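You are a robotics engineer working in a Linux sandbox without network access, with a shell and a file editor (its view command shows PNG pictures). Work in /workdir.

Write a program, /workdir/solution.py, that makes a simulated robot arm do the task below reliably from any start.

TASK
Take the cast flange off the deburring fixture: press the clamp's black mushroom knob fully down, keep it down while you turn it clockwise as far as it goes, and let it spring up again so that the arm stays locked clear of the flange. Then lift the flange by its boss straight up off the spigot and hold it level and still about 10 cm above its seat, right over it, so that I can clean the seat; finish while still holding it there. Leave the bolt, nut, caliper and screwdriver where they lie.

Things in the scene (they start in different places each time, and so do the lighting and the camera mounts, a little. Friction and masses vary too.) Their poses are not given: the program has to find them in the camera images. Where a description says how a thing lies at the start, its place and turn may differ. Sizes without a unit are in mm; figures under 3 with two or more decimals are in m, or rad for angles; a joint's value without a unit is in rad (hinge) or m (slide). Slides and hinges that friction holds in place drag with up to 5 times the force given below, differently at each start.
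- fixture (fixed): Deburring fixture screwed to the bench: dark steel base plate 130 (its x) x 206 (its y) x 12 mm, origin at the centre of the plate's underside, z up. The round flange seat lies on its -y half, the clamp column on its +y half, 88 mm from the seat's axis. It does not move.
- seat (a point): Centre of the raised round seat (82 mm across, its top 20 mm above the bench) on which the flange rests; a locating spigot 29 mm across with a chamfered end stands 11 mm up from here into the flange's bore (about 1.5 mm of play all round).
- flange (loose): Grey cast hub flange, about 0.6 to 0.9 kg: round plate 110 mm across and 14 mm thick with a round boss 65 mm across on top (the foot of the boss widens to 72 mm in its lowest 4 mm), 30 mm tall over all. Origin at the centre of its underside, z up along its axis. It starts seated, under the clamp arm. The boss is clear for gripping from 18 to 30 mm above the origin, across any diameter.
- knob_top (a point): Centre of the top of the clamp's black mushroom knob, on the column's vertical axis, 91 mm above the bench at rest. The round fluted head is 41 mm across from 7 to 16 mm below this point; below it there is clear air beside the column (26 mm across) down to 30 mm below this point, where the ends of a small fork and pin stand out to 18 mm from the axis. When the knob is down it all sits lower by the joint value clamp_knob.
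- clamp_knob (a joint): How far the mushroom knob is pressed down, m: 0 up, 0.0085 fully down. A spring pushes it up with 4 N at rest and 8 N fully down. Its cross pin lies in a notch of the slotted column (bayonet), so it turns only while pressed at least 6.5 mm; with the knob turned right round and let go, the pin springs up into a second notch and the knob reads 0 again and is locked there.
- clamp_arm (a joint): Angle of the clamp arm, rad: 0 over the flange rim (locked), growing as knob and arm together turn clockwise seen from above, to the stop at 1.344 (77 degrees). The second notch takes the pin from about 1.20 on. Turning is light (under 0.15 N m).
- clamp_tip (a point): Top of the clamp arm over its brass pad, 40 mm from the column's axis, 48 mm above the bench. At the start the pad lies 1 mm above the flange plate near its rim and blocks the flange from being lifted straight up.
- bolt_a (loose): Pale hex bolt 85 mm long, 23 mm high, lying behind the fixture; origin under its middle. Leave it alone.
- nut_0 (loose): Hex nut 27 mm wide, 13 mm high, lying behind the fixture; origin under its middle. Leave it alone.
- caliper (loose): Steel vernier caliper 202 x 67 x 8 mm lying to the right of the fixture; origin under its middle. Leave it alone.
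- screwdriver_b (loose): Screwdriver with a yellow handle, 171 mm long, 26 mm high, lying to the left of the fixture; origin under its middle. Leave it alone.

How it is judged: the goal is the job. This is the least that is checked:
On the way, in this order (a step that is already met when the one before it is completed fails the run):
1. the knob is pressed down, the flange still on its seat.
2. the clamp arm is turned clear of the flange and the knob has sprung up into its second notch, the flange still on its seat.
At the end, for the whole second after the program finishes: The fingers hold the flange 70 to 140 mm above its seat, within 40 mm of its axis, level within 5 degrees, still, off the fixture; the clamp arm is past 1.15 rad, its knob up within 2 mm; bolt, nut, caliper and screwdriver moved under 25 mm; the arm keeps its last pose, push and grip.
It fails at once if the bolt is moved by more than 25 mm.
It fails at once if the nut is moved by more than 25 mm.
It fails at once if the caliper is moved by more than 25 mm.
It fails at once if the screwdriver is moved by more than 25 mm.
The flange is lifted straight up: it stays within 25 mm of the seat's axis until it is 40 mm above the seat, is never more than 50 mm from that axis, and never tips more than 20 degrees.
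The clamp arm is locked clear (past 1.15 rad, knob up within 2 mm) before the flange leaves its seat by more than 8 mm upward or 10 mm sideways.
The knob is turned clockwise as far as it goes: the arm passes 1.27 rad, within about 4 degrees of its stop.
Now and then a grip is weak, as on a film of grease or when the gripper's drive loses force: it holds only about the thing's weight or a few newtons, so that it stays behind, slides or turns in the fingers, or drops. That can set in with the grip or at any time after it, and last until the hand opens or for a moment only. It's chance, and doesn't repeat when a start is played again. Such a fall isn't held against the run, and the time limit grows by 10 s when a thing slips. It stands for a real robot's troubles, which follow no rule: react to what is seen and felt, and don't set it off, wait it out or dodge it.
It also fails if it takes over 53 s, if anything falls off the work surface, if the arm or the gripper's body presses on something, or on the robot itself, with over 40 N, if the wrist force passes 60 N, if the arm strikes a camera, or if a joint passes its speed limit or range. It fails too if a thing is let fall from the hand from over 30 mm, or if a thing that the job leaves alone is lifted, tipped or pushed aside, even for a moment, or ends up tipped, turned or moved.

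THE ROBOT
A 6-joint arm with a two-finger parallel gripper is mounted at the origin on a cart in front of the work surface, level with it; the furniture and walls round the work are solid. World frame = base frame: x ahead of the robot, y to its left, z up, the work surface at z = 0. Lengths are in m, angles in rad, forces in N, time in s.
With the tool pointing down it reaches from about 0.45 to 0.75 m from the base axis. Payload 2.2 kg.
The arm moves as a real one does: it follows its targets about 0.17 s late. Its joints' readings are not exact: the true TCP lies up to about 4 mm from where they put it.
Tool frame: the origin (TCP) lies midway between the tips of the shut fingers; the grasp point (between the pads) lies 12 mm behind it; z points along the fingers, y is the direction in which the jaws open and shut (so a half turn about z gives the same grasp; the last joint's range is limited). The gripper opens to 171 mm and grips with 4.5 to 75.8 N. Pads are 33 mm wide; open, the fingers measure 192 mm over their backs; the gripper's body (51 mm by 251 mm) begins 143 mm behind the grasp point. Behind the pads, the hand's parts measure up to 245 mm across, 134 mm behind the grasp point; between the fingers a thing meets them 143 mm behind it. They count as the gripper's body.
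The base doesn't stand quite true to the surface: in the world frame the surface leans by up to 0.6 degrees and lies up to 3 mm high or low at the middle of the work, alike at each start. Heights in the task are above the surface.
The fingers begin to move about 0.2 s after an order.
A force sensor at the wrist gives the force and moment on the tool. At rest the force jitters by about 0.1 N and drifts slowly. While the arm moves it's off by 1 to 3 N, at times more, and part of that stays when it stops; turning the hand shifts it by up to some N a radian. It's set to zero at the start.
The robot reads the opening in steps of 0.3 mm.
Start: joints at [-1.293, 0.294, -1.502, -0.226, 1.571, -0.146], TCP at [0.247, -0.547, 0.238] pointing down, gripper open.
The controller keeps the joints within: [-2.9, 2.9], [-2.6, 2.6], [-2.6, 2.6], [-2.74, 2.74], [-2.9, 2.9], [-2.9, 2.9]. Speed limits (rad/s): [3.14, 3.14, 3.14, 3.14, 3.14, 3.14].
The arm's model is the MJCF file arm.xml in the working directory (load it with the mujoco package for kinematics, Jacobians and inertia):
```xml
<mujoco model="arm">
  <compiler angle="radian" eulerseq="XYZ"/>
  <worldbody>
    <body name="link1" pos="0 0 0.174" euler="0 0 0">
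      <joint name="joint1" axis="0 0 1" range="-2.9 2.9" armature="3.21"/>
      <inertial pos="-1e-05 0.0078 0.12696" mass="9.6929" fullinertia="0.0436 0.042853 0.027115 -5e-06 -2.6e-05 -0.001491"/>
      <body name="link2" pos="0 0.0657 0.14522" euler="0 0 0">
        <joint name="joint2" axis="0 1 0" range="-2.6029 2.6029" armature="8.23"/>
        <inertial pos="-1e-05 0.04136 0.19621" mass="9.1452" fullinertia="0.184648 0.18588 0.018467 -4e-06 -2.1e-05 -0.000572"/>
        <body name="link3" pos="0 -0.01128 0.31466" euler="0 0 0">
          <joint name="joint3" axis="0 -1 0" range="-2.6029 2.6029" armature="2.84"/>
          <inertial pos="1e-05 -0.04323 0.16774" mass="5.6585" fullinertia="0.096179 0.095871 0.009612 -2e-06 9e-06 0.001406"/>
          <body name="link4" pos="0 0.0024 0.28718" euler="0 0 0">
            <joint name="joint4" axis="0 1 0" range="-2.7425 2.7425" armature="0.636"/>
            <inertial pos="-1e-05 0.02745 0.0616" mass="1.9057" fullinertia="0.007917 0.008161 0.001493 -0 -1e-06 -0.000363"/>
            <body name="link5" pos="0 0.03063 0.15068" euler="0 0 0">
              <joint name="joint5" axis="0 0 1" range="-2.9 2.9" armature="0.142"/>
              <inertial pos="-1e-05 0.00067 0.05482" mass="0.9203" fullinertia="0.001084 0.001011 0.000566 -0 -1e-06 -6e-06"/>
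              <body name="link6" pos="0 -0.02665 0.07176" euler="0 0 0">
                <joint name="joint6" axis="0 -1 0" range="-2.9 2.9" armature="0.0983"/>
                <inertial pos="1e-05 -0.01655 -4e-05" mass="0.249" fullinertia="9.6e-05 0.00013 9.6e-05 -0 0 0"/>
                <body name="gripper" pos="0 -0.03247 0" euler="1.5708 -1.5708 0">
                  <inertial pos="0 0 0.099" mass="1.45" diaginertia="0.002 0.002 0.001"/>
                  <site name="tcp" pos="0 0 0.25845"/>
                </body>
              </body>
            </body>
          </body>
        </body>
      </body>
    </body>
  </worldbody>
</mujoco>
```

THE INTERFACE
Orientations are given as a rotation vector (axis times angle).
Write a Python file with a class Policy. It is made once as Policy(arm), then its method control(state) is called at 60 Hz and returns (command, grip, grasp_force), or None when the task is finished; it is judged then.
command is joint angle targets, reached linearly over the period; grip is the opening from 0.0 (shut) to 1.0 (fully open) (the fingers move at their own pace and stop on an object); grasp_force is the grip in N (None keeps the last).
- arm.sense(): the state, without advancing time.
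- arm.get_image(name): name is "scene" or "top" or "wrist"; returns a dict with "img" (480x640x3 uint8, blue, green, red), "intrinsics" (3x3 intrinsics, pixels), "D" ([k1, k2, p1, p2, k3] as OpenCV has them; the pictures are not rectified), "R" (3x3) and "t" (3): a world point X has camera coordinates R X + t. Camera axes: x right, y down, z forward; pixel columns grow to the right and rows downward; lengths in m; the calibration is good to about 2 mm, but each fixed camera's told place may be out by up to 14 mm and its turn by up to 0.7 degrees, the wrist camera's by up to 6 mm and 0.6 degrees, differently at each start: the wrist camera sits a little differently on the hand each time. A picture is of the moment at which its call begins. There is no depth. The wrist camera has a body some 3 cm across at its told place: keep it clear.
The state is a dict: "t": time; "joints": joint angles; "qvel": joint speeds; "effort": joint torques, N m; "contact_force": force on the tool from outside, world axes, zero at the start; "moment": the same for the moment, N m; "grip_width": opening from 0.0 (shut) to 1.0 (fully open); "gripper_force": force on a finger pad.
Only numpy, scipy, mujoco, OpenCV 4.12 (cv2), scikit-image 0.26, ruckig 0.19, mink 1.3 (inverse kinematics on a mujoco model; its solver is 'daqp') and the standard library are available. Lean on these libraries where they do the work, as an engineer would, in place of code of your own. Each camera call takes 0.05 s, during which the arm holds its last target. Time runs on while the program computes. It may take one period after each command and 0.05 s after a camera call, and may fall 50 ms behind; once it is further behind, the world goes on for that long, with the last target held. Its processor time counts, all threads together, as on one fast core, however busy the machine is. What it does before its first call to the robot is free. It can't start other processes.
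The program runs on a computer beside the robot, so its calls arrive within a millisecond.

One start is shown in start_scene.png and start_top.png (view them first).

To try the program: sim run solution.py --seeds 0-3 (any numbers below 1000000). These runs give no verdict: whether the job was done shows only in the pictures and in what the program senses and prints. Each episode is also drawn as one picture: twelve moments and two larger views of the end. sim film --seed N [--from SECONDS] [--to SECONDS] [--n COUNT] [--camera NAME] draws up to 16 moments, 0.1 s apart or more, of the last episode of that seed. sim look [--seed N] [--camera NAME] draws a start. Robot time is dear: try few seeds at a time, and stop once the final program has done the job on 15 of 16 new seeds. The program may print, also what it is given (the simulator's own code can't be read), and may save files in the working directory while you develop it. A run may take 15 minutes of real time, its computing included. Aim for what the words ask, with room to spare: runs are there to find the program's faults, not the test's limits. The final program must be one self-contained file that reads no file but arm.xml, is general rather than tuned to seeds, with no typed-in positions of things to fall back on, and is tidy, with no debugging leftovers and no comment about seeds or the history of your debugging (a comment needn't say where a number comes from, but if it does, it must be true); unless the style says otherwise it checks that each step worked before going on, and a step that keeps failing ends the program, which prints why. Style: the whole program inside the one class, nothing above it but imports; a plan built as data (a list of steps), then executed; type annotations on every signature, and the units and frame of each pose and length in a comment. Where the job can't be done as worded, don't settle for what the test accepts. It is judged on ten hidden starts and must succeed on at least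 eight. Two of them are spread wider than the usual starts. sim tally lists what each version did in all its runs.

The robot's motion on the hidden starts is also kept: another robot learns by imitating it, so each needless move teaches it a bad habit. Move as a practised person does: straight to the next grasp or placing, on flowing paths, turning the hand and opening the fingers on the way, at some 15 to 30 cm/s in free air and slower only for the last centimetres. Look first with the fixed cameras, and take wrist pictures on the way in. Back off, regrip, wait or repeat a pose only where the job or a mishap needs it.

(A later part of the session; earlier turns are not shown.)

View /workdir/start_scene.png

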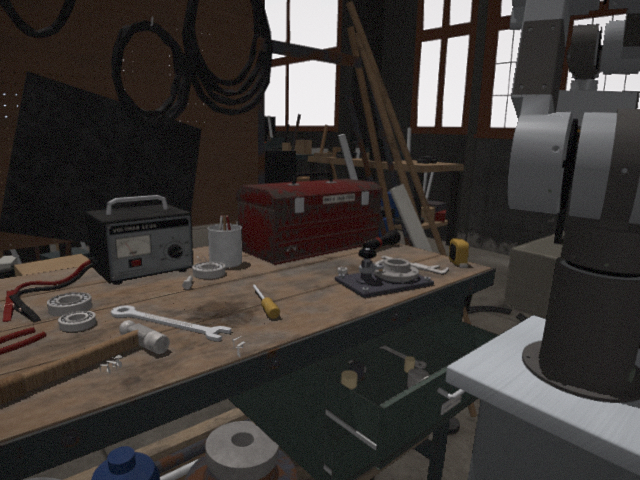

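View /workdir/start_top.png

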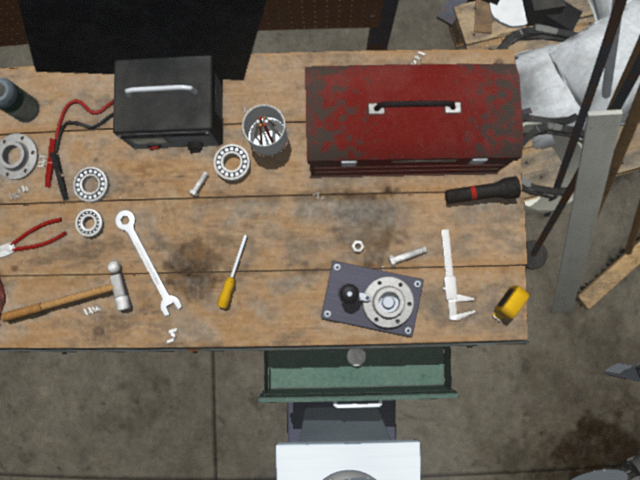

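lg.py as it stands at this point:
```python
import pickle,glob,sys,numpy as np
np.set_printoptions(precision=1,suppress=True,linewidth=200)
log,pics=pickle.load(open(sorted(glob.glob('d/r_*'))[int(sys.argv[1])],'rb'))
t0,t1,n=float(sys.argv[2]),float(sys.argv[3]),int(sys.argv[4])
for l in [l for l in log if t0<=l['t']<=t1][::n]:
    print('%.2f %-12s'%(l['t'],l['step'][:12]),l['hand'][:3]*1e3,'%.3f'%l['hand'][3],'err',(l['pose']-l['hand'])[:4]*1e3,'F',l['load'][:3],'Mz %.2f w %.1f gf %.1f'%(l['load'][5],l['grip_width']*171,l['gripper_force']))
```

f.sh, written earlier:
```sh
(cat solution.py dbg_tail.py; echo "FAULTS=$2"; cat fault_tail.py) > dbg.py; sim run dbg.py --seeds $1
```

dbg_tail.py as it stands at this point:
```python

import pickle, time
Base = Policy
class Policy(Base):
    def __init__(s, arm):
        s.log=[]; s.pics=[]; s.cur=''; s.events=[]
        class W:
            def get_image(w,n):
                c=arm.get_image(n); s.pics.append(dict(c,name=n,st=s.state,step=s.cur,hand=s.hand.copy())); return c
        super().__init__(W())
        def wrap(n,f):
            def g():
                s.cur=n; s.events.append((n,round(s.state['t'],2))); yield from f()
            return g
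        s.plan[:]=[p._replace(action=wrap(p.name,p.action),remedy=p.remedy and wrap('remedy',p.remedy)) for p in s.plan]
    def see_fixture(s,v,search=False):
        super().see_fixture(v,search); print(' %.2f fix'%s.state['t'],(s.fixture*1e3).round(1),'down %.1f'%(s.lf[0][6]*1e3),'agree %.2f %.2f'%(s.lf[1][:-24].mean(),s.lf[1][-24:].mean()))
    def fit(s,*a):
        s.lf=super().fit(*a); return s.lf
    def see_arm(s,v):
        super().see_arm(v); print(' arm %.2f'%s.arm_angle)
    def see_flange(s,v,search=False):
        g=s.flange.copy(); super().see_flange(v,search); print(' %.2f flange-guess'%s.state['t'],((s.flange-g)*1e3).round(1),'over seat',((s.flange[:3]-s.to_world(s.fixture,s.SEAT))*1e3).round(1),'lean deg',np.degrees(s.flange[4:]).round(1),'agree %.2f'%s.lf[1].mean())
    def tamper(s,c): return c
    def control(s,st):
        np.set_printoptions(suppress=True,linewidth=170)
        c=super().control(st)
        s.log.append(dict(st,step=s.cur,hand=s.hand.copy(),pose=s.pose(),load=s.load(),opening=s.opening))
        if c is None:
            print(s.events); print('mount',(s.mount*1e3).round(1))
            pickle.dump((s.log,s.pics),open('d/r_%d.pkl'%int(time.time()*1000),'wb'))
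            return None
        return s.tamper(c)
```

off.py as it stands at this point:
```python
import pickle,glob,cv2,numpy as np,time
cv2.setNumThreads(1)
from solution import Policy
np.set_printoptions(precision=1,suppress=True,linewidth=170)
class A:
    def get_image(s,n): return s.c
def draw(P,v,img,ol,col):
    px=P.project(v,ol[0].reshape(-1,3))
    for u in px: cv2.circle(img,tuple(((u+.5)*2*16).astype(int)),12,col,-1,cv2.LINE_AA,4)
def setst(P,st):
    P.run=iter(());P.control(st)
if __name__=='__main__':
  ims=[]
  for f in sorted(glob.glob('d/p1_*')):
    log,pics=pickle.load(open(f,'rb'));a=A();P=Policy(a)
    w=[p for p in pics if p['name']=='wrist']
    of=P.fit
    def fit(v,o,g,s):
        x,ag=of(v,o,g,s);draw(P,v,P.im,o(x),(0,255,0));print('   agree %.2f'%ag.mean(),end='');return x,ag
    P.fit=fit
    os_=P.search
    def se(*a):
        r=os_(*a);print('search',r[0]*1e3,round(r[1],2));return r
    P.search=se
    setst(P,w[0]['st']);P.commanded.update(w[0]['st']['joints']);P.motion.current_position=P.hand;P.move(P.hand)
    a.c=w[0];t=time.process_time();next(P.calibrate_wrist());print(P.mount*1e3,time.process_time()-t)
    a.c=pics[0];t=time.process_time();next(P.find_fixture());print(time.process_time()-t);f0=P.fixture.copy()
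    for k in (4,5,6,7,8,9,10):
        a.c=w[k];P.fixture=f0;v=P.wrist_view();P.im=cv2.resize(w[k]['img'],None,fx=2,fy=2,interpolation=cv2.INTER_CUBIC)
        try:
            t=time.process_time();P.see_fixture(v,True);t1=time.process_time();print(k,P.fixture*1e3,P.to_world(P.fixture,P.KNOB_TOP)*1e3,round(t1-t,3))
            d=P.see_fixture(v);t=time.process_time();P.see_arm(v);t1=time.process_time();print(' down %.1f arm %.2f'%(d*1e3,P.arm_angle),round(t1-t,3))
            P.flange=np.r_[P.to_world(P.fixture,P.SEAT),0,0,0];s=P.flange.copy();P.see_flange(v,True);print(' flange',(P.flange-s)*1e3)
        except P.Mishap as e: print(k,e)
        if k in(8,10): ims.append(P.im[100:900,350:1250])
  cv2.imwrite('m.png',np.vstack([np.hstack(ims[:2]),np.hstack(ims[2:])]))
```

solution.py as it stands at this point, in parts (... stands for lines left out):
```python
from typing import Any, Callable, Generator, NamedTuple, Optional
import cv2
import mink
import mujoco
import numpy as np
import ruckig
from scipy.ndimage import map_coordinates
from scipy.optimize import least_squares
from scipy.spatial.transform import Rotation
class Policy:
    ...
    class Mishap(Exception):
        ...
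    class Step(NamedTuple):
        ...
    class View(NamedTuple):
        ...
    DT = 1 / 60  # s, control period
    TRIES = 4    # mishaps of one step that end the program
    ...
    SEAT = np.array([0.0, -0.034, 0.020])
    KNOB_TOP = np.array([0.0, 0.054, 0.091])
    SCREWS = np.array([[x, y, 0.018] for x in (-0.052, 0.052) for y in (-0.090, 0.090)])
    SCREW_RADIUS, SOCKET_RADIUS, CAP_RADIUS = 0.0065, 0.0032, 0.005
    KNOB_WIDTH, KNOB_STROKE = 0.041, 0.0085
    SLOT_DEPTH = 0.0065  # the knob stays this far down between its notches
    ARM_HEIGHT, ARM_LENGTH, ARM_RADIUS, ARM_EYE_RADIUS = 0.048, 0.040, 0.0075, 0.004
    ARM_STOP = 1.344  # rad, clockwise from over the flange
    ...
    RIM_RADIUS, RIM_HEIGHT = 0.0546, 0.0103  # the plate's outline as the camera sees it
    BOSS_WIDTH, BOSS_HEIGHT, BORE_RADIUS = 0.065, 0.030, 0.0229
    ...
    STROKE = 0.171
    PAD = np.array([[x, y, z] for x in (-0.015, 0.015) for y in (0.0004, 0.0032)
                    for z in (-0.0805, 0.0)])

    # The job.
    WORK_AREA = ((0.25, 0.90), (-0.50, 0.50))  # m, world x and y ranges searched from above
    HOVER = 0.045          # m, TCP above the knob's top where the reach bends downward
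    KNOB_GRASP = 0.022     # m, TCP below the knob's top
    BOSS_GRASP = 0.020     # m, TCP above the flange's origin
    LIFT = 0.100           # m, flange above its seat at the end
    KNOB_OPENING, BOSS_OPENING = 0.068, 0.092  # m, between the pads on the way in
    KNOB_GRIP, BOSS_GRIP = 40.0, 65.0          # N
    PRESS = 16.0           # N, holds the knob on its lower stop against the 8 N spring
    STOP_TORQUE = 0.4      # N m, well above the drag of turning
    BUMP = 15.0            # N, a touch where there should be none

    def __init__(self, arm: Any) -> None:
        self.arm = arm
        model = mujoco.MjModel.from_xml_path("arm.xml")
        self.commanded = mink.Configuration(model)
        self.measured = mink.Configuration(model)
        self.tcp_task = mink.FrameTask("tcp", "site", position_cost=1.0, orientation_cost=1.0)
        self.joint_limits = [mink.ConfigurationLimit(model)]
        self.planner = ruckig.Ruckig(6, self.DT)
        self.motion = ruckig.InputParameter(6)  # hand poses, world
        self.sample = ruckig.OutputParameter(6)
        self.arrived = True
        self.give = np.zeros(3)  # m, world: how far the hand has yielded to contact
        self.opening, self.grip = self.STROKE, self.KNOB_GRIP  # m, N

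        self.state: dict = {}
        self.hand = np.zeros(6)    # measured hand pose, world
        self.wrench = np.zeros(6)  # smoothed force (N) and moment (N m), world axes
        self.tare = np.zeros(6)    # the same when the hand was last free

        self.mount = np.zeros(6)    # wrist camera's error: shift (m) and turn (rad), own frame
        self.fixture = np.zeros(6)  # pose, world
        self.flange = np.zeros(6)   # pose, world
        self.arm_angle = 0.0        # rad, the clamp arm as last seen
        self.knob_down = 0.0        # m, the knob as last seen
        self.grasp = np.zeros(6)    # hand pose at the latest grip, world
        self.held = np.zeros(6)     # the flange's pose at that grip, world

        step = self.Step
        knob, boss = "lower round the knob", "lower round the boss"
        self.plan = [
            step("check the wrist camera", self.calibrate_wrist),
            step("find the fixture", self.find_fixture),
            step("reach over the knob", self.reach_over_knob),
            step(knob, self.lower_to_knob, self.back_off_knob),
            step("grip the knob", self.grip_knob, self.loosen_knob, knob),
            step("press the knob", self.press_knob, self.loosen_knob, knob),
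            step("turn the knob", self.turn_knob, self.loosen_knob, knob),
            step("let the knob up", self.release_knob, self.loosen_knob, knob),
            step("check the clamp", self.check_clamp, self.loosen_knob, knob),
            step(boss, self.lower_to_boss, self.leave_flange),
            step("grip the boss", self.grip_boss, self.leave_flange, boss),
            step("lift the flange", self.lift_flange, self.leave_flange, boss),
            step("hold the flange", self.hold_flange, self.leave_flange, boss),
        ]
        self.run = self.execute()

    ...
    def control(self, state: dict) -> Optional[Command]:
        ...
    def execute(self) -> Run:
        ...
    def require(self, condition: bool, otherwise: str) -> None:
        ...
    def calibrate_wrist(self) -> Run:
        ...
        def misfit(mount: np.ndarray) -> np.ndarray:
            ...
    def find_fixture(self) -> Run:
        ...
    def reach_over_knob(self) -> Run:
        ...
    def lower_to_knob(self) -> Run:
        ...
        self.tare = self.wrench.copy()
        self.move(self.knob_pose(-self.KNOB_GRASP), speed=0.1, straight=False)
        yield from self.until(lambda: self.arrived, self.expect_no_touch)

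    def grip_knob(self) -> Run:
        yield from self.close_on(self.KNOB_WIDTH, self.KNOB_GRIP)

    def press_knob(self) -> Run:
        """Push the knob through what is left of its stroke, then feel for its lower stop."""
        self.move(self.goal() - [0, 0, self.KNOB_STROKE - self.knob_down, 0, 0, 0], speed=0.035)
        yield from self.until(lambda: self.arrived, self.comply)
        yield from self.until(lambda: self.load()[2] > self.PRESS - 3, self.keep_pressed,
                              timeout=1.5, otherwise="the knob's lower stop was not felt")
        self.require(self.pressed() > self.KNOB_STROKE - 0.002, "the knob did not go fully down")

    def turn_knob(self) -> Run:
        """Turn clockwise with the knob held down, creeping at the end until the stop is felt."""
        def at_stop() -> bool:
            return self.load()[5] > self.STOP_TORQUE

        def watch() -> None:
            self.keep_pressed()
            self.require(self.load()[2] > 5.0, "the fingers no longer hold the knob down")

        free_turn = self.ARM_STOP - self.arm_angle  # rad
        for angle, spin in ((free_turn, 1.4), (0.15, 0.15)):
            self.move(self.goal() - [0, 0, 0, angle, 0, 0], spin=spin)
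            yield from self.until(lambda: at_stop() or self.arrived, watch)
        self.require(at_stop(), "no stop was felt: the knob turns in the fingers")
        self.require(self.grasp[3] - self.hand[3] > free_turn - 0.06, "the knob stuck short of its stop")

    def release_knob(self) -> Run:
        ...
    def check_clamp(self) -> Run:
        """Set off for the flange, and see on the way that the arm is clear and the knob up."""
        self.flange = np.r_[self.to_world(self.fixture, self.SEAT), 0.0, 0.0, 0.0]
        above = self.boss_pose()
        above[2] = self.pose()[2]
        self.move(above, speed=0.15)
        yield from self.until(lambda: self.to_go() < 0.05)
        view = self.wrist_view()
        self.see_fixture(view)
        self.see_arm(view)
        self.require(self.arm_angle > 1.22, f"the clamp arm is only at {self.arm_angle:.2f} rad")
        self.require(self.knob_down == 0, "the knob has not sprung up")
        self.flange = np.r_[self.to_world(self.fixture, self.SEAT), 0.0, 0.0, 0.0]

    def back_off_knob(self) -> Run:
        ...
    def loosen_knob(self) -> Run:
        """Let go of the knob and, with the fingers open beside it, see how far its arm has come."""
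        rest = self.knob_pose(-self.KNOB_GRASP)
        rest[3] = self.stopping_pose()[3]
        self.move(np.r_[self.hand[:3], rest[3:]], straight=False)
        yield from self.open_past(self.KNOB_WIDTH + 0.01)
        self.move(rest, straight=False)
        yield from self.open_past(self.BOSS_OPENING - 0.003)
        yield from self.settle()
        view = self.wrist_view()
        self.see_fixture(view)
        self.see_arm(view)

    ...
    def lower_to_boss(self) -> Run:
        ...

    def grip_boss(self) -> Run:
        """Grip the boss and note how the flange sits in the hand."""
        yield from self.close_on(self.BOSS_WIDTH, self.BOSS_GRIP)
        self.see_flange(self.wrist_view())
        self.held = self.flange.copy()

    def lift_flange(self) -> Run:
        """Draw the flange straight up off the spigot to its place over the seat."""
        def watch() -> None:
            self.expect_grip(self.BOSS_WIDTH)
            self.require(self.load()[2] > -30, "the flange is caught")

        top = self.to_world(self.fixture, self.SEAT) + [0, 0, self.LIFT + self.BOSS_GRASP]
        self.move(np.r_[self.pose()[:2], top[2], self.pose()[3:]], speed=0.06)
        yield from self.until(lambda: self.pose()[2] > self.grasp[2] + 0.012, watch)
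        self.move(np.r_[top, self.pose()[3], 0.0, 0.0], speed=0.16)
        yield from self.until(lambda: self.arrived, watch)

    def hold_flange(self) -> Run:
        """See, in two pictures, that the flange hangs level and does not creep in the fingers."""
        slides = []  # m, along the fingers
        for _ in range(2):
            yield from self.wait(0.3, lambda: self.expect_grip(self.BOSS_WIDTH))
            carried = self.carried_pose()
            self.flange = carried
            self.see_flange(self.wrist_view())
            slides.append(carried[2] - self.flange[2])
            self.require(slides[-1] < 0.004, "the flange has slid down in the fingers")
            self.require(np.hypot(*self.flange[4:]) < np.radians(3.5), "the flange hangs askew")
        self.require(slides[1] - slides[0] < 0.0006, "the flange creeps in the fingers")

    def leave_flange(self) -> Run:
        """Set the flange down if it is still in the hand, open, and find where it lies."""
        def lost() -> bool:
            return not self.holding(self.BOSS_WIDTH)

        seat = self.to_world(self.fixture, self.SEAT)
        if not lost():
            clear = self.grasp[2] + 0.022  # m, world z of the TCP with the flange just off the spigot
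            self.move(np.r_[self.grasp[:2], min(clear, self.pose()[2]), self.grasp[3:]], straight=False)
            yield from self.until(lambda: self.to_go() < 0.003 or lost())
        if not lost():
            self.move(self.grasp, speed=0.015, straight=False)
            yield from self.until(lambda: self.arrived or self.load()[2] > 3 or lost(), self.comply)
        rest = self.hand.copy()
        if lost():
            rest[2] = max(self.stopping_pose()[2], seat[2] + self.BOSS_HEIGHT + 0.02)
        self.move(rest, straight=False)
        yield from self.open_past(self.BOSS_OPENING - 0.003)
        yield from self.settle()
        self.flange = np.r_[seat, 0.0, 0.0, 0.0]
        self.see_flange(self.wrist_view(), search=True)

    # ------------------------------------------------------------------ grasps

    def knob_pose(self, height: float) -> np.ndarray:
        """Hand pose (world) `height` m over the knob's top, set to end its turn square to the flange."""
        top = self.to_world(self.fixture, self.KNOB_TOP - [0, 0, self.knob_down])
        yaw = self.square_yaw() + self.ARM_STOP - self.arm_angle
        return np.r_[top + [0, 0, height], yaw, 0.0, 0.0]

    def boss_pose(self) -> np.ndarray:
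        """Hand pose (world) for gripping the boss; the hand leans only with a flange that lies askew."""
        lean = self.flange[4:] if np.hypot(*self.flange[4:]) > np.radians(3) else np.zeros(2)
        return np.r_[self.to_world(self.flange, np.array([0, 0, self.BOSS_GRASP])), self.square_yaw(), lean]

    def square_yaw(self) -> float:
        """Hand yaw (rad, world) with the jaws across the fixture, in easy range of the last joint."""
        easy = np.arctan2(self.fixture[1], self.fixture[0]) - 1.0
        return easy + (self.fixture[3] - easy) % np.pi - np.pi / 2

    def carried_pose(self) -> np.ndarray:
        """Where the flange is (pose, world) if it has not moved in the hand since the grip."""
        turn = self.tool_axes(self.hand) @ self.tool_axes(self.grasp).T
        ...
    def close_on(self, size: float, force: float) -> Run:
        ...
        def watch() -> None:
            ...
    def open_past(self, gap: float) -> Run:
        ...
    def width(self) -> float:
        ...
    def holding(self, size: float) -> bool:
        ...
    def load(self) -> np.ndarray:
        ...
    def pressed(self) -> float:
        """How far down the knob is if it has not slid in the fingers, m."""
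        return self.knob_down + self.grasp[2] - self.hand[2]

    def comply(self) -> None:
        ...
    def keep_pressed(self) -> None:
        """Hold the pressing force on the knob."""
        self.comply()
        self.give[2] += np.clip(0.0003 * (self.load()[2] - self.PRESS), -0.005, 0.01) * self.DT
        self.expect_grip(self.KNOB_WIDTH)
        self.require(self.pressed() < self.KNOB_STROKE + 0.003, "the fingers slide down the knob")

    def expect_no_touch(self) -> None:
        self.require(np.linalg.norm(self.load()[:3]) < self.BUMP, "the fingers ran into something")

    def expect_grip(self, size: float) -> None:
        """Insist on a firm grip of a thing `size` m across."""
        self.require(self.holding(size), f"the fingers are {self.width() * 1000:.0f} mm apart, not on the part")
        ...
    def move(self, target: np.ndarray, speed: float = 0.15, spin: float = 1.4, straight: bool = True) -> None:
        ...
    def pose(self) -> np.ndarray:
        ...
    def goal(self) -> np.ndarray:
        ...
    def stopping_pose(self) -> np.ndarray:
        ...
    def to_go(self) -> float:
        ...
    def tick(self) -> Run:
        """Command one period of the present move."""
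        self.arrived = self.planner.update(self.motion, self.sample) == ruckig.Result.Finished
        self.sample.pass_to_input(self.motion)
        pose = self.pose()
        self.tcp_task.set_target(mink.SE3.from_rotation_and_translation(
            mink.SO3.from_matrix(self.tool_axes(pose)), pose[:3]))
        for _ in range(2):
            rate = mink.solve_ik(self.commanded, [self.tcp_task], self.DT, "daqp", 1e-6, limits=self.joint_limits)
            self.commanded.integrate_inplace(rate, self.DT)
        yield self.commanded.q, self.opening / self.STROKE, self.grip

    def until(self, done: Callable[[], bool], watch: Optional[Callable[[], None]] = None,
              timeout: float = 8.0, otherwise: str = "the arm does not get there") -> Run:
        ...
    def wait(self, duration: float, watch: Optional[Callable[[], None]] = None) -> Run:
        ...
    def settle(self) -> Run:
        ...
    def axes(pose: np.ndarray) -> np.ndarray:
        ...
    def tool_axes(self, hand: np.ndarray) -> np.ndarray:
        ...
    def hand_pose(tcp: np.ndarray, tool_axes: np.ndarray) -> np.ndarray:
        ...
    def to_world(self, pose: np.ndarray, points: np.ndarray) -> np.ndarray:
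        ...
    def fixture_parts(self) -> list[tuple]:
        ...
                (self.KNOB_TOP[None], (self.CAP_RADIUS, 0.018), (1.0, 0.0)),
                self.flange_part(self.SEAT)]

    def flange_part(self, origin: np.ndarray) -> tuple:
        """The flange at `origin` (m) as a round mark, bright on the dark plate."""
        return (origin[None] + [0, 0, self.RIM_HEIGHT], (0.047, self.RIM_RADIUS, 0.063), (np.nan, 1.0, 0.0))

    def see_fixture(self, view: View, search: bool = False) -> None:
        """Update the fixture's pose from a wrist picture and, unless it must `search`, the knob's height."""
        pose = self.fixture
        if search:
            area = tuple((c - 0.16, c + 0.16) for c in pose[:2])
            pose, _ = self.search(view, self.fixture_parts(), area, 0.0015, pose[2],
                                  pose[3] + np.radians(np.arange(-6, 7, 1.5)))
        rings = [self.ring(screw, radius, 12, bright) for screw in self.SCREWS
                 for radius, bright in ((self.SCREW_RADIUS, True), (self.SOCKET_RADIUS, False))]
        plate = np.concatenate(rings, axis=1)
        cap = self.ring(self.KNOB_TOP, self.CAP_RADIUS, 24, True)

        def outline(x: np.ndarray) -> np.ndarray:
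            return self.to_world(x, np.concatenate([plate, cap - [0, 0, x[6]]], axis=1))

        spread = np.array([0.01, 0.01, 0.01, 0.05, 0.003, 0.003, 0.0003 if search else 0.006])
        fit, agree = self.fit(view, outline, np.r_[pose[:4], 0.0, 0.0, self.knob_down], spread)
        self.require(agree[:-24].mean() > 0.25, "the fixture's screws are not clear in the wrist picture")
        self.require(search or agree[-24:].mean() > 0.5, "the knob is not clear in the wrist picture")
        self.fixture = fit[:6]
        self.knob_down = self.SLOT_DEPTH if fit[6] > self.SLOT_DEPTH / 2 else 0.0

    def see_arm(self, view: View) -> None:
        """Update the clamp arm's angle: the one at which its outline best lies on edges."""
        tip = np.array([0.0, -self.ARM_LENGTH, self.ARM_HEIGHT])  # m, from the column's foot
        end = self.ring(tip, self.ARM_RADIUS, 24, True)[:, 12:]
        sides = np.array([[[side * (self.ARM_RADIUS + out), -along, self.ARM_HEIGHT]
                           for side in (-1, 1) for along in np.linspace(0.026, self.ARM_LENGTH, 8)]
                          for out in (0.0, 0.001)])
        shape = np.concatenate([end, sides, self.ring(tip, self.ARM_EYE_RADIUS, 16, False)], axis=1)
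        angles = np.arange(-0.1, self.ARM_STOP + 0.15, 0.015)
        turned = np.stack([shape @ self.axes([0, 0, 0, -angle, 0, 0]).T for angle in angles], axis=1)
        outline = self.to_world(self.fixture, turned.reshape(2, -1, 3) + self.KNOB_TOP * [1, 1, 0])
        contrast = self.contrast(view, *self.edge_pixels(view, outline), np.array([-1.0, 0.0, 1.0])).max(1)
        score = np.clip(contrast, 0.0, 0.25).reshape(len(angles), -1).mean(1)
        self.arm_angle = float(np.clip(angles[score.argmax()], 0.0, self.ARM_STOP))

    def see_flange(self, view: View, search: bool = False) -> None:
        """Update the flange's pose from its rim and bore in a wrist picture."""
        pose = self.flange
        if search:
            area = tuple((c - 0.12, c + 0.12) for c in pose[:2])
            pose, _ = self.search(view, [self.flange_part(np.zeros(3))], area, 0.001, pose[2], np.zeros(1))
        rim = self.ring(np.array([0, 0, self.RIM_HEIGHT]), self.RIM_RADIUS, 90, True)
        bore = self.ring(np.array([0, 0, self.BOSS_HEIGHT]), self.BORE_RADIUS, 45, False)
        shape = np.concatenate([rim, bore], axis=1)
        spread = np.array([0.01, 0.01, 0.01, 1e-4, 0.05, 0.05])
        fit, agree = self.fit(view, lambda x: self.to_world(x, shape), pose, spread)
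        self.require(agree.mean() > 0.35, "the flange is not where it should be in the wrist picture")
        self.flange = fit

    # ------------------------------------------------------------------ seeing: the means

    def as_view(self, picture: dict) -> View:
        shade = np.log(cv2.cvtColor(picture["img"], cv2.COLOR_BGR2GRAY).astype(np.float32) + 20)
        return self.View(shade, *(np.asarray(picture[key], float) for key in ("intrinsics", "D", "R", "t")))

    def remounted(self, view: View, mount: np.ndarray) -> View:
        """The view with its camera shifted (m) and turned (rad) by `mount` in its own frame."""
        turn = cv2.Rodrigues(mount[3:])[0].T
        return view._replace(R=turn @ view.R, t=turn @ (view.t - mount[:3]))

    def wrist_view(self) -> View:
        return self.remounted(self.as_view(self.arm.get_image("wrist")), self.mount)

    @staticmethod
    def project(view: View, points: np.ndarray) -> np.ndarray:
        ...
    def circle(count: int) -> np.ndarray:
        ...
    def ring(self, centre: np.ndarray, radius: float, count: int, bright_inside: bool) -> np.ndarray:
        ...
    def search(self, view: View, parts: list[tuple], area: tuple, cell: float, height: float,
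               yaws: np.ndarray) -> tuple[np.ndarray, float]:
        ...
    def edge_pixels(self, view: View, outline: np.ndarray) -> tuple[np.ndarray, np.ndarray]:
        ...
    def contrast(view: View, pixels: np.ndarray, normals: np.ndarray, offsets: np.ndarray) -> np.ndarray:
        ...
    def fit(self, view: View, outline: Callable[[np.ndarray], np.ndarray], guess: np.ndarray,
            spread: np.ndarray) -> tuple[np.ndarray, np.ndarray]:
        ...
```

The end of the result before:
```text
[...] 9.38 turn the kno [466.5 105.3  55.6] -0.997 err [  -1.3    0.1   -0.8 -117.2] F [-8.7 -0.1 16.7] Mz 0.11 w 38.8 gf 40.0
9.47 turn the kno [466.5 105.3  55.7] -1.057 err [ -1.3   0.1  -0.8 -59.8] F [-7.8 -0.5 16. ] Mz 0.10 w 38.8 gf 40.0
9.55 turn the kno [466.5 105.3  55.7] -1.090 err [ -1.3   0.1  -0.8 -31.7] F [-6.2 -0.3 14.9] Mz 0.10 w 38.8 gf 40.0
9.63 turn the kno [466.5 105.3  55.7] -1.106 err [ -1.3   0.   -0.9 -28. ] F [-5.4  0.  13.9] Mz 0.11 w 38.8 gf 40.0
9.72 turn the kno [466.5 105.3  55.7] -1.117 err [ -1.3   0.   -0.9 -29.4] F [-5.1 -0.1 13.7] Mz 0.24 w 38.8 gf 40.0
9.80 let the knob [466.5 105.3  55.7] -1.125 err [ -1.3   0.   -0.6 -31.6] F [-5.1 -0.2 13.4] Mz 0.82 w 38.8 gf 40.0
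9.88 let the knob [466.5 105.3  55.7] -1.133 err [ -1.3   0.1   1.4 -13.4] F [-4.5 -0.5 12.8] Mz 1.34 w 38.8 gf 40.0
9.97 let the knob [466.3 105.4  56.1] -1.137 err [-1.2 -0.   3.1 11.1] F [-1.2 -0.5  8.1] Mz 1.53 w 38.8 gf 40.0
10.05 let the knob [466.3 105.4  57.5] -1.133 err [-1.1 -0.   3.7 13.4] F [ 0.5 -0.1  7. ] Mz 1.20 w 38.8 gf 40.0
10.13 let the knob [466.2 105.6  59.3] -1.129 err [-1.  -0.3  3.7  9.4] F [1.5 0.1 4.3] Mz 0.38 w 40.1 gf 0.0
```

```bash
cd /workdir; python - <<'E'
s=open('solution.py').read()
def rep(a,b,n=1):
    global s
    assert s.count(a)==n,(a,s.count(a))
    s=s.replace(a,b)
def between(a,b,new):
    global s
    i=s.index(a);j=s.index(b,i);s=s[:i]+new+s[j:]
rep("        self.knob_down = 0.0        # m, the knob as last seen\n","        self.sure_travel = self.KNOB_STROKE  # m, how far the knob is certain to go down\n")
rep("KNOB_GRASP = 0.022 ","KNOB_GRASP = 0.024 ")
rep("= 40.0, 65.0 ","= 35.0, 65.0 ")
rep("        self.opening, self.grip = self.STROKE","        self.trim = np.zeros(2)  # m, world x and y: added to the command against the arm's sag\n        self.opening, self.grip = self.STROKE")
between("    def press_knob","    def turn_knob",'''    def press_knob(self) -> Run:
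        """Push the knob as far as it is certain to go, then feel for its lower stop."""
        self.move(self.goal() - [0, 0, self.sure_travel, 0, 0, 0], speed=0.035)
        yield from self.until(lambda: self.arrived, self.comply)
        feeling = 1.5 + (self.KNOB_STROKE - self.sure_travel) / 0.002  # s
        yield from self.until(lambda: self.load()[2] > self.PRESS - 3, self.keep_pressed,
                              timeout=feeling, otherwise="the knob's lower stop was not felt")
        self.require(self.pressed() > self.sure_travel - 0.0015, "the knob did not go fully down")

''')
rep('''        self.see_fixture(view)
        self.see_arm(view)
        self.require(self.arm_angle''','''        knob_down = self.see_fixture(view)
        self.see_arm(view)
        self.require(self.arm_angle''')
rep("self.require(self.knob_down == 0,","self.require(knob_down < 0.6 * self.SLOT_DEPTH,")
rep('''        rest = self.knob_pose(-self.KNOB_GRASP)
''','''        self.sure_travel = self.KNOB_STROKE - self.SLOT_DEPTH  # it may be left between its notches
        rest = self.knob_pose(-self.KNOB_GRASP)
''')
rep("self.KNOB_TOP - [0, 0, self.knob_down])","self.KNOB_TOP)")
rep('''        """How far down the knob is if it has not slid in the fingers, m."""
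        return self.knob_down + self.grasp[2]''','''        """How far the hand has gone down since the grip, m."""
        return self.grasp[2]''')
between("    def see_fixture","    def see_arm",'''    def see_fixture(self, view: View, search: bool = False) -> float:
        """Update the fixture's pose from a wrist picture; returns how far down the knob is, m.

        A `search` needs only a rough idea of the pose, and takes the knob to be up.
        """
        pose = self.fixture
        if search:
            area = tuple((c - 0.16, c + 0.16) for c in pose[:2])
            pose, score = self.search(view, self.fixture_parts(), area, 0.0015, pose[2],
                                      pose[3] + np.radians(np.arange(-6, 7, 1.5)))
            self.require(score > 0.25, "the fixture is not in the wrist picture")
        rings = [self.ring(screw, radius, 12, bright) for screw in self.SCREWS
                 for radius, bright in ((self.SCREW_RADIUS, True), (self.SOCKET_RADIUS, False))]
        plate = np.concatenate(rings, axis=1)
        cap = self.ring(self.KNOB_TOP, self.CAP_RADIUS, 24, True)

        def outline(x: np.ndarray) -> np.ndarray:
            return self.to_world(x, np.concatenate([plate, cap - [0, 0, x[6]]], axis=1))

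        spread = np.array([0.005, 0.005, 0.005, 0.03, 0.0003, 0.0003, 0.0001 if search else 0.006])
        fit, agree = self.fit(view, outline, np.r_[pose[:4], 0.0, 0.0, 0.0], spread)
        screws_seen, cap_seen = (part.mean() for part in np.split(agree, [plate.shape[1]]))
        self.require(search or (screws_seen > 0.2 and cap_seen > 0.35),
                     "the fixture is not clear in the wrist picture")
        self.fixture = fit[:6]
        return float(fit[6])

''')
between("    def see_flange","    # ------------------------------------------------------------------ seeing: the means",'''    def see_flange(self, view: View, search: bool = False) -> None:
        """Update the flange's pose from its rim and bore in a wrist picture.

        A `search` looks for it all round the seat, from bench height to the spigot's top.
        """
        rim = self.ring(np.array([0, 0, self.RIM_HEIGHT]), self.RIM_RADIUS, 90, True)
        bore = self.ring(np.array([0, 0, self.BOSS_HEIGHT]), self.BORE_RADIUS, 45, False)
        shape = np.concatenate([rim, bore], axis=1)
        spread = np.array([0.01, 0.01, 0.01, 1e-4, 0.05, 0.05])

        def refine(guess: np.ndarray) -> tuple[np.ndarray, np.ndarray]:
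            return self.fit(view, lambda x: self.to_world(x, shape), guess, spread)

        guesses = [self.flange]
        if search:
            area = tuple((c - 0.25, c + 0.25) for c in self.seat()[:2])
            for height in self.fixture[2] + np.array([0.005, 0.018, 0.031]):  # m, world z
                rough, _ = self.search(view, [self.flange_part(np.zeros(3))], area, 0.002, height, np.zeros(1))
                guesses.append(refine(rough)[0])
        fit, agree = max(map(refine, guesses), key=lambda found: found[1].mean())
        self.require(agree.mean() > 0.4, "the flange is not to be seen upright in the wrist picture")
        self.flange = fit

''')
between("    def lift_flange","    def hold_flange",'''    def lift_flange(self) -> Run:
        """Draw the flange straight up, gently while it is on the spigot, to its place over the seat."""
        def watch() -> None:
            self.keep_plumb()
            self.expect_grip(self.BOSS_WIDTH)
            self.require(self.load()[2] > -30, "the flange is caught")

        top = self.seat() + [0, 0, self.LIFT + self.BOSS_GRASP]  # m, world, for the TCP
        above = np.r_[self.pose()[:2], top[2], self.pose()[3:]]
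        self.move(above, speed=0.05)
        yield from self.until(lambda: self.pose()[2] > self.grasp[2] + 0.015, watch)
        self.move(above, speed=0.16)
        yield from self.until(lambda: self.to_go() < 0.025, watch)
        self.move(np.r_[top, above[3], 0.0, 0.0], speed=0.16, straight=False)
        yield from self.until(lambda: self.arrived, watch)

''')
rep('''        slides = []  # m, along the fingers
''','''        def watch() -> None:
            self.keep_plumb()
            self.expect_grip(self.BOSS_WIDTH)

        slides = []  # m, along the fingers
''')
rep("self.wait(0.3, lambda: self.expect_grip(self.BOSS_WIDTH))","self.wait(0.3, watch)")
between("    def leave_flange","    # ------------------------------------------------------------------ grasps",'''    def leave_flange(self) -> Run:
        """Set the flange down if it is still in the hand, open, and find where it lies."""
        def lost() -> bool:
            return not self.holding(self.BOSS_WIDTH)

        if not lost():
            clear = self.grasp[2] + 0.022  # m, world z of the TCP with the flange just off the spigot
            self.move(np.r_[self.grasp[:2], min(clear, self.pose()[2]), self.grasp[3:]], straight=False)
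            yield from self.until(lambda: self.to_go() < 0.003 or lost(), self.keep_plumb)
        if not lost():
            self.move(self.grasp, speed=0.015, straight=False)
            yield from self.until(lambda: self.arrived or self.load()[2] > 3 or lost(), self.keep_plumb)
        rest = self.hand.copy()
        if lost():
            rest[2] = max(self.stopping_pose()[2], self.seat()[2] + self.BOSS_HEIGHT + 0.02)
        self.trim = np.zeros(2)
        self.move(rest, straight=False)
        yield from self.open_past(self.BOSS_OPENING - 0.003)
        yield from self.find_flange()

    def find_flange(self) -> Run:
        """Look until the flange is seen at rest, moving over it if it has gone astray."""
        self.flange = np.r_[self.seat(), 0.0, 0.0, 0.0]
        for _ in range(6):
            yield from self.settle()
            yield from self.wait(0.2)
            before = self.flange
            self.see_flange(self.wrist_view(), search=True)
            if np.linalg.norm((self.flange - self.hand)[:2]) > 0.015:
                high = max(self.pose()[2], self.knob_pose(0.02)[2])  # m, world z, clear of the knob
                self.move(np.r_[self.pose()[:2], high, self.pose()[3], 0.0, 0.0])
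                yield from self.until(lambda: self.to_go() < 0.005)
                self.move(np.r_[self.flange[:2], high, self.pose()[3], 0.0, 0.0], straight=False)
            elif np.linalg.norm((self.flange - before)[:3]) < 0.003:
                return
        raise self.Mishap("the flange does not come to rest")

''')
rep('''    def knob_pose(self''','''    def seat(self) -> np.ndarray:
        """Centre of the seat, m, world."""
        return self.to_world(self.fixture, self.SEAT)

    def knob_pose(self''')
rep("np.r_[self.to_world(self.fixture, self.SEAT), 0.0, 0.0, 0.0]","np.r_[self.seat(), 0.0, 0.0, 0.0]",2)
rep('''    def expect_no_touch''','''    def keep_plumb(self) -> None:
        """Trim out the sideways sag of the loaded arm while the hand is to go straight up or down."""
        if np.hypot(*self.motion.current_velocity[:2]) < 0.02:
            self.trim = np.clip(self.trim + 3.0 * (self.pose() - self.hand)[:2] * self.DT, -0.004, 0.004)

    def expect_no_touch''')
rep("self.tool_axes(pose)), pose[:3]))","self.tool_axes(pose)), pose[:3] + np.r_[self.trim, 0.0]))")
open('solution.py','w').write(s)
d=open('dbg_tail.py').read()
d=d.replace("        super().see_fixture(v,search); print","        r=super().see_fixture(v,search); print").replace("s.lf[1][-24:].mean()))","s.lf[1][-24:].mean())); return r")
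open('dbg_tail.py','w').write(d)
E
cat > rp.py <<'E'
from off import *
import sys
for f in sorted(glob.glob('d/r_*'))[int(sys.argv[1]):]:
    log,pics=pickle.load(open(f,'rb'));a=A();P=Policy(a);w=[p for p in pics if p['name']=='wrist']
    setst(P,w[0]['st']);P.commanded.update(w[0]['st']['joints']);P.motion.current_position=P.hand;P.move(P.hand)
    a.c=w[0];next(P.calibrate_wrist());a.c=pics[1];next(P.find_fixture());print(f)
    os_=P.search
    def se(*a):
        r=os_(*a);print('  score',round(r[1],2));return r
    P.search=se
    for k,p in enumerate(w[1:]):
        if p['step'] in('grip the boss',):break
        a.c=p;v=P.wrist_view()
        try: d=P.see_fixture(v,k==0);P.see_arm(v);print('  ',p['step'],P.to_world(P.fixture,P.KNOB_TOP)*1e3,'down %.1f arm %.2f'%(d*1e3,P.arm_angle))
        except P.Mishap as e: print(p['step'],e)
E
python rp.py 0
sh f.sh 111 "[('turn the knob',0.45,'grease',99),('lift the flange',0.6,'drop',0.15)]"; python lg.py -1 0 99 4 | grep -E "lift|hold" | tail -32
```

```text
d/r_1799223755736.pkl
  score 0.66
   reach over the knob [463.2  49.4  87.9] down 0.0 arm 0.00
   lower round the knob [462.1  49.8  87. ] down -0.0 arm 0.00
   check the clamp [461.8  49.7  87.4] down 0.9 arm 1.32
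d/r_1799223870993.pkl
  score 0.51
   reach over the knob [480.4  25.7  88.5] down 0.0 arm 0.00
   lower round the knob [478.3  26.8  86.9] down 0.7 arm 0.00
   check the clamp [478.4  26.7  87.7] down 1.3 arm 1.32
d/r_1799223872800.pkl
  score 0.53
   reach over the knob [584.7  11.8  87.7] down 0.0 arm 0.00
   lower round the knob [583.3  12.3  85.5] down 1.4 arm 0.00
   check the clamp [583.   11.7  85.9] down 0.3 arm 1.34
d/r_1799224068046.pkl
  score 0.51
   reach over the knob [481.8  93.1  88.4] down 0.0 arm 0.00
   lower round the knob [480.   94.1  86.8] down 0.9 arm 0.00
   remedy [479.8  93.9  86.8] down 1.0 arm 0.00
   lower round the knob [479.8  94.   87. ] down 1.2 arm 0.00
   check the clamp [479.9  93.9  87.3] down 1.1 arm 1.32
d/r_1799224204757.pkl
  score 0.57
   reach over the knob [468.8 104.8  87.9] down -0.0 arm 0.00
   lower round the knob [467.  105.5  86.1] down 0.9 arm 0.00
   remedy [466.2 105.4  87.3] down 8.0 arm 0.74
   lower round the knob [466.1 105.4  87. ] down 7.8 arm 0.76
   check the clamp [467.3 103.6  87.4] down -2.0 arm 1.34
seed 111: ran (18.12 s)
  peaks (forces smoothed over 0.04 s; joint_speed as a share of its limit): {'wrist_N': 23.09, 'joint_speed': 0.45}
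  printed:
     2.43 fix [485.1  48.9  -2.7 184.2   0.   -0. ] down 0.0 agree 0.54 0.96
     3.23 fix [483.   49.8  -4.2 184.3   0.2   0. ] down 1.2 agree 0.66 1.00
    INJECT 5.3833 ('turn the knob', 0.45, 'grease', 99)
    5.5 s, turn the knob: the fingers no longer hold the knob down
     6.22 fix [482.5  49.6  -4.1 183.8   0.   -0. ] down 7.5 agree 0.34 1.00
     arm 0.52
     6.22 fix [482.7  49.5  -3.9 184.1   0.    0. ] down 7.2 agree 0.34 1.00
     10.63 fix [482.9  49.7  -4.  183.6   0.    0.1] down 1.2 agree 0.58 1.00
     arm 1.34
     11.98 flange-guess [ 0.7 -1.3  1.3  0.   2.9 -1.9] over seat [ 0.7 -1.3  1.3] lean deg [ 0.2 -0.1] agree 0.75
    INJECT 12.5833 ('lift the flange', 0.6, 'drop', 0.15)
    12.7 s, lift the flange: the fingers are 58 mm apart, not on the part
     13.45 flange-guess [ 0.5 -2.5  1.3 -0.  -2.   1.2] over seat [ 0.5 -2.5  1.3] lean deg [-0.1  0.1] agree 0.95
     14.97 flange-guess [ 0.3 -0.6  0.2 -0.   3.4  0.2] over seat [ 0.8 -3.   1.5] lean deg [0.1 0.1] agree 0.73
     16.47 flange-guess [-0.   0.   0.2 -0.   2.   1.2] over seat [-0.9  0.5 98.2] lean deg [0.3 0.4] agree 0.67
     16.77 flange-guess [-0.   0.   0.2 -0.   2.1 -0.3] over seat [ 0.3  0.4 99.4] lean deg [0.3 0.1] agree 0.68
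    Done: the clamp is locked clear and the flange is held above its seat.
    [('check the wrist camera', 0.0), ('find the fixture', 0.07), ('reach over the knob', 0.13), ('lower round the knob', 2.82), ('grip the knob', 3.75), ('press the knob', 4.32), ('turn the knob', 4.93), ('remedy', 5.47), ('lower round the knob', 6.22), ('grip the knob', 6.87), ('press the knob', 7.62), ('turn the knob', 8.53), ('let the knob up', 9.78), ('check the clamp', 10.23), ('lower round the boss', 10.63), ('grip the boss', 11.43), ('lift the flange', 11.98), ('remedy', 12.7), ('lower round the boss', 13.45), ('grip the boss', 14.42), ('lift the flange', 14.97), ('hold the flange', 16.17)]
    mount [-0.9 -3.4  2.  -5.2  0.   5.9]
seed 111 drawn, picture: /workdir/pics/film_13_111.png
1 run
12.33 lift the fla [486.9  16.8  37.4] -1.387 err [ 2.2 -0.5 10.5  0.2] F [ 4.7  0.2 -9. ] Mz 0.00 w 62.5 gf 64.3
12.40 lift the fla [486.8  16.8  40.6] -1.387 err [ 2.2 -0.5 10.7 -0. ] F [ 3.4  0.5 -8.6] Mz 0.01 w 62.5 gf 64.3
12.47 lift the fla [486.7  16.7  43.7] -1.387 err [ 2.4 -0.5 11.   0.1] F [ 1.4  0.6 -8.7] Mz 0.01 w 62.5 gf 64.4
12.53 lift the fla [487.   16.6  47.1] -1.387 err [ 2.1 -0.3 13.   0. ] F [-0.2  0.6 -8.5] Mz 0.00 w 62.5 gf 64.4
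12.60 lift the fla [488.   16.4  51.1] -1.387 err [ 1.1 -0.1 17.4 -0.2] F [-0.3  0.3 -8.6] Mz 0.02 w 63.5 gf 65.0
12.67 lift the fla [488.8  16.   56.1] -1.387 err [ 0.3  0.3 22.9  0.2] F [ 0.5  0.4 -8.2] Mz -0.01 w 62.8 gf 65.0
15.03 lift the fla [489.8  13.4  37.8] -1.387 err [-0.2  0.5 -0.4  0.2] F [-2.5  0.2  4.6] Mz -0.03 w 62.5 gf 65.0
15.10 lift the fla [489.8  13.4  37.8] -1.387 err [-0.2  0.5  0.9  0.2] F [-3.3  0.3  6.4] Mz -0.03 w 62.5 gf 65.0
15.17 lift the fla [489.8  13.4  37.8] -1.387 err [-0.2  0.5  4.   0.2] F [-3.4  0.2  6.7] Mz -0.03 w 62.5 gf 65.0
15.23 lift the fla [489.4  13.5  37.8] -1.388 err [0.2 0.4 7.2 0.4] F [ 1.2 -0.6 -0.6] Mz 0.01 w 62.5 gf 64.8
15.30 lift the fla [487.2  14.1  38.1] -1.388 err [ 2.4 -0.2 10.3  0.4] F [ 3.6 -1.2 -9.9] Mz -0.01 w 62.5 gf 64.8
15.37 lift the fla [487.2  14.4  40.9] -1.387 err [ 2.4 -0.5 10.8  0.1] F [ 3.   0.1 -9.2] Mz 0.00 w 62.5 gf 64.9
15.43 lift the fla [487.1  14.6  44. ] -1.387 err [ 2.5 -0.7 11.1 -0.1] F [ 0.2  0.4 -9. ] Mz 0.00 w 62.5 gf 64.9
15.50 lift the fla [487.7  14.5  47.6] -1.387 err [ 1.9 -0.6 12.1 -0.2] F [-1.   0.1 -9.1] Mz 0.01 w 62.5 gf 64.9
15.57 lift the fla [489.   14.3  51.8] -1.387 err [ 0.6 -0.5 15.7 -0.2] F [-1.1 -0.3 -8.5] Mz 0.00 w 62.5 gf 64.9
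15.63 lift the fla [489.5  14.1  56.2] -1.387 err [ 0.1 -0.3 21.5 -0. ] F [-0.3 -1.3 -8.8] Mz 0.00 w 62.5 gf 64.9
15.70 lift the fla [489.1  14.2  61.8] -1.387 err [ 0.5 -0.4 26.6 -0.1] F [-0.6 -0.3 -9.9] Mz 0.01 w 62.5 gf 64.9
15.77 lift the fla [488.9  14.3  69.7] -1.387 err [ 0.7 -0.4 29.3 -0.1] F [-0.4  0.4 -9.8] Mz 0.00 w 62.5 gf 64.9
15.83 lift the fla [489.6  14.2  79.8] -1.387 err [-0.  -0.3 29.9 -0.2] F [-0.4  0.2 -9.3] Mz 0.00 w 62.5 gf 64.9
15.90 lift the fla [490.4  14.1  90.6] -1.387 err [-1.  -0.  29.5 -0.2] F [-0.2  0.1 -7.7] Mz 0.00 w 62.5 gf 64.9
15.97 lift the fla [490.7  14.  101.3] -1.387 err [-1.6  1.3 27.5 -0.2] F [-0.  -0.  -8.2] Mz 0.00 w 62.5 gf 64.9
16.03 lift the fla [490.6  14.  111.7] -1.387 err [-1.5  2.2 22.3 -0.2] F [ 0.3  0.5 -8.3] Mz 0.00 w 62.5 gf 64.9
16.10 lift the fla [490.8  14.5 121.5] -1.387 err [-1.7  1.8 14.4 -0.1] F [-1.   0.2 -7.7] Mz 0.00 w 62.5 gf 64.9
16.17 hold the fla [491.2  15.4 129.1] -1.387 err [-2.1  0.9  6.9 -0.4] F [-0.6  0.6 -6.8] Mz 0.00 w 62.5 gf 64.9
16.23 hold the fla [491.   16.  133.5] -1.387 err [-2.   0.3  2.5 -0.4] F [-0.1  0.2 -6.5] Mz 0.00 w 62.5 gf 64.9
16.30 hold the fla [490.1  16.5 134.7] -1.387 err [-1.  -0.2  1.3 -0.3] F [-0.1 -0.1 -6.9] Mz 0.00 w 62.5 gf 64.9
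16.37 hold the fla [488.7  16.8 134.3] -1.387 err [ 0.4 -0.5  1.8 -0.2] F [-0.2 -0.2 -8.3] Mz 0.00 w 62.5 gf 64.9
16.43 hold the fla [488.1  17.  134.1] -1.387 err [ 0.9 -0.7  1.9 -0.1] F [-0.4 -0.2 -9.2] Mz 0.00 w 62.5 gf 64.9
16.55 hold the fla [488.6  16.9 134.8] -1.387 err [ 0.5 -0.6  1.2 -0. ] F [-0.5 -0.2 -8.6] Mz 0.00 w 62.5 gf 64.9
16.62 hold the fla [488.9  16.8 135.2] -1.387 err [ 0.2 -0.5  0.9 -0. ] F [-0.3 -0.1 -8.5] Mz 0.00 w 62.5 gf 64.9
16.68 hold the fla [489.1  16.8 135.4] -1.387 err [-0.  -0.5  0.7 -0. ] F [-0.3 -0.1 -8.6] Mz 0.00 w 62.5 gf 64.9
16.75 hold the fla [489.3  16.8 135.5] -1.387 err [-0.2 -0.5  0.5 -0. ] F [-0.2 -0.1 -8.8] Mz 0.00 w 62.5 gf 64.9
```

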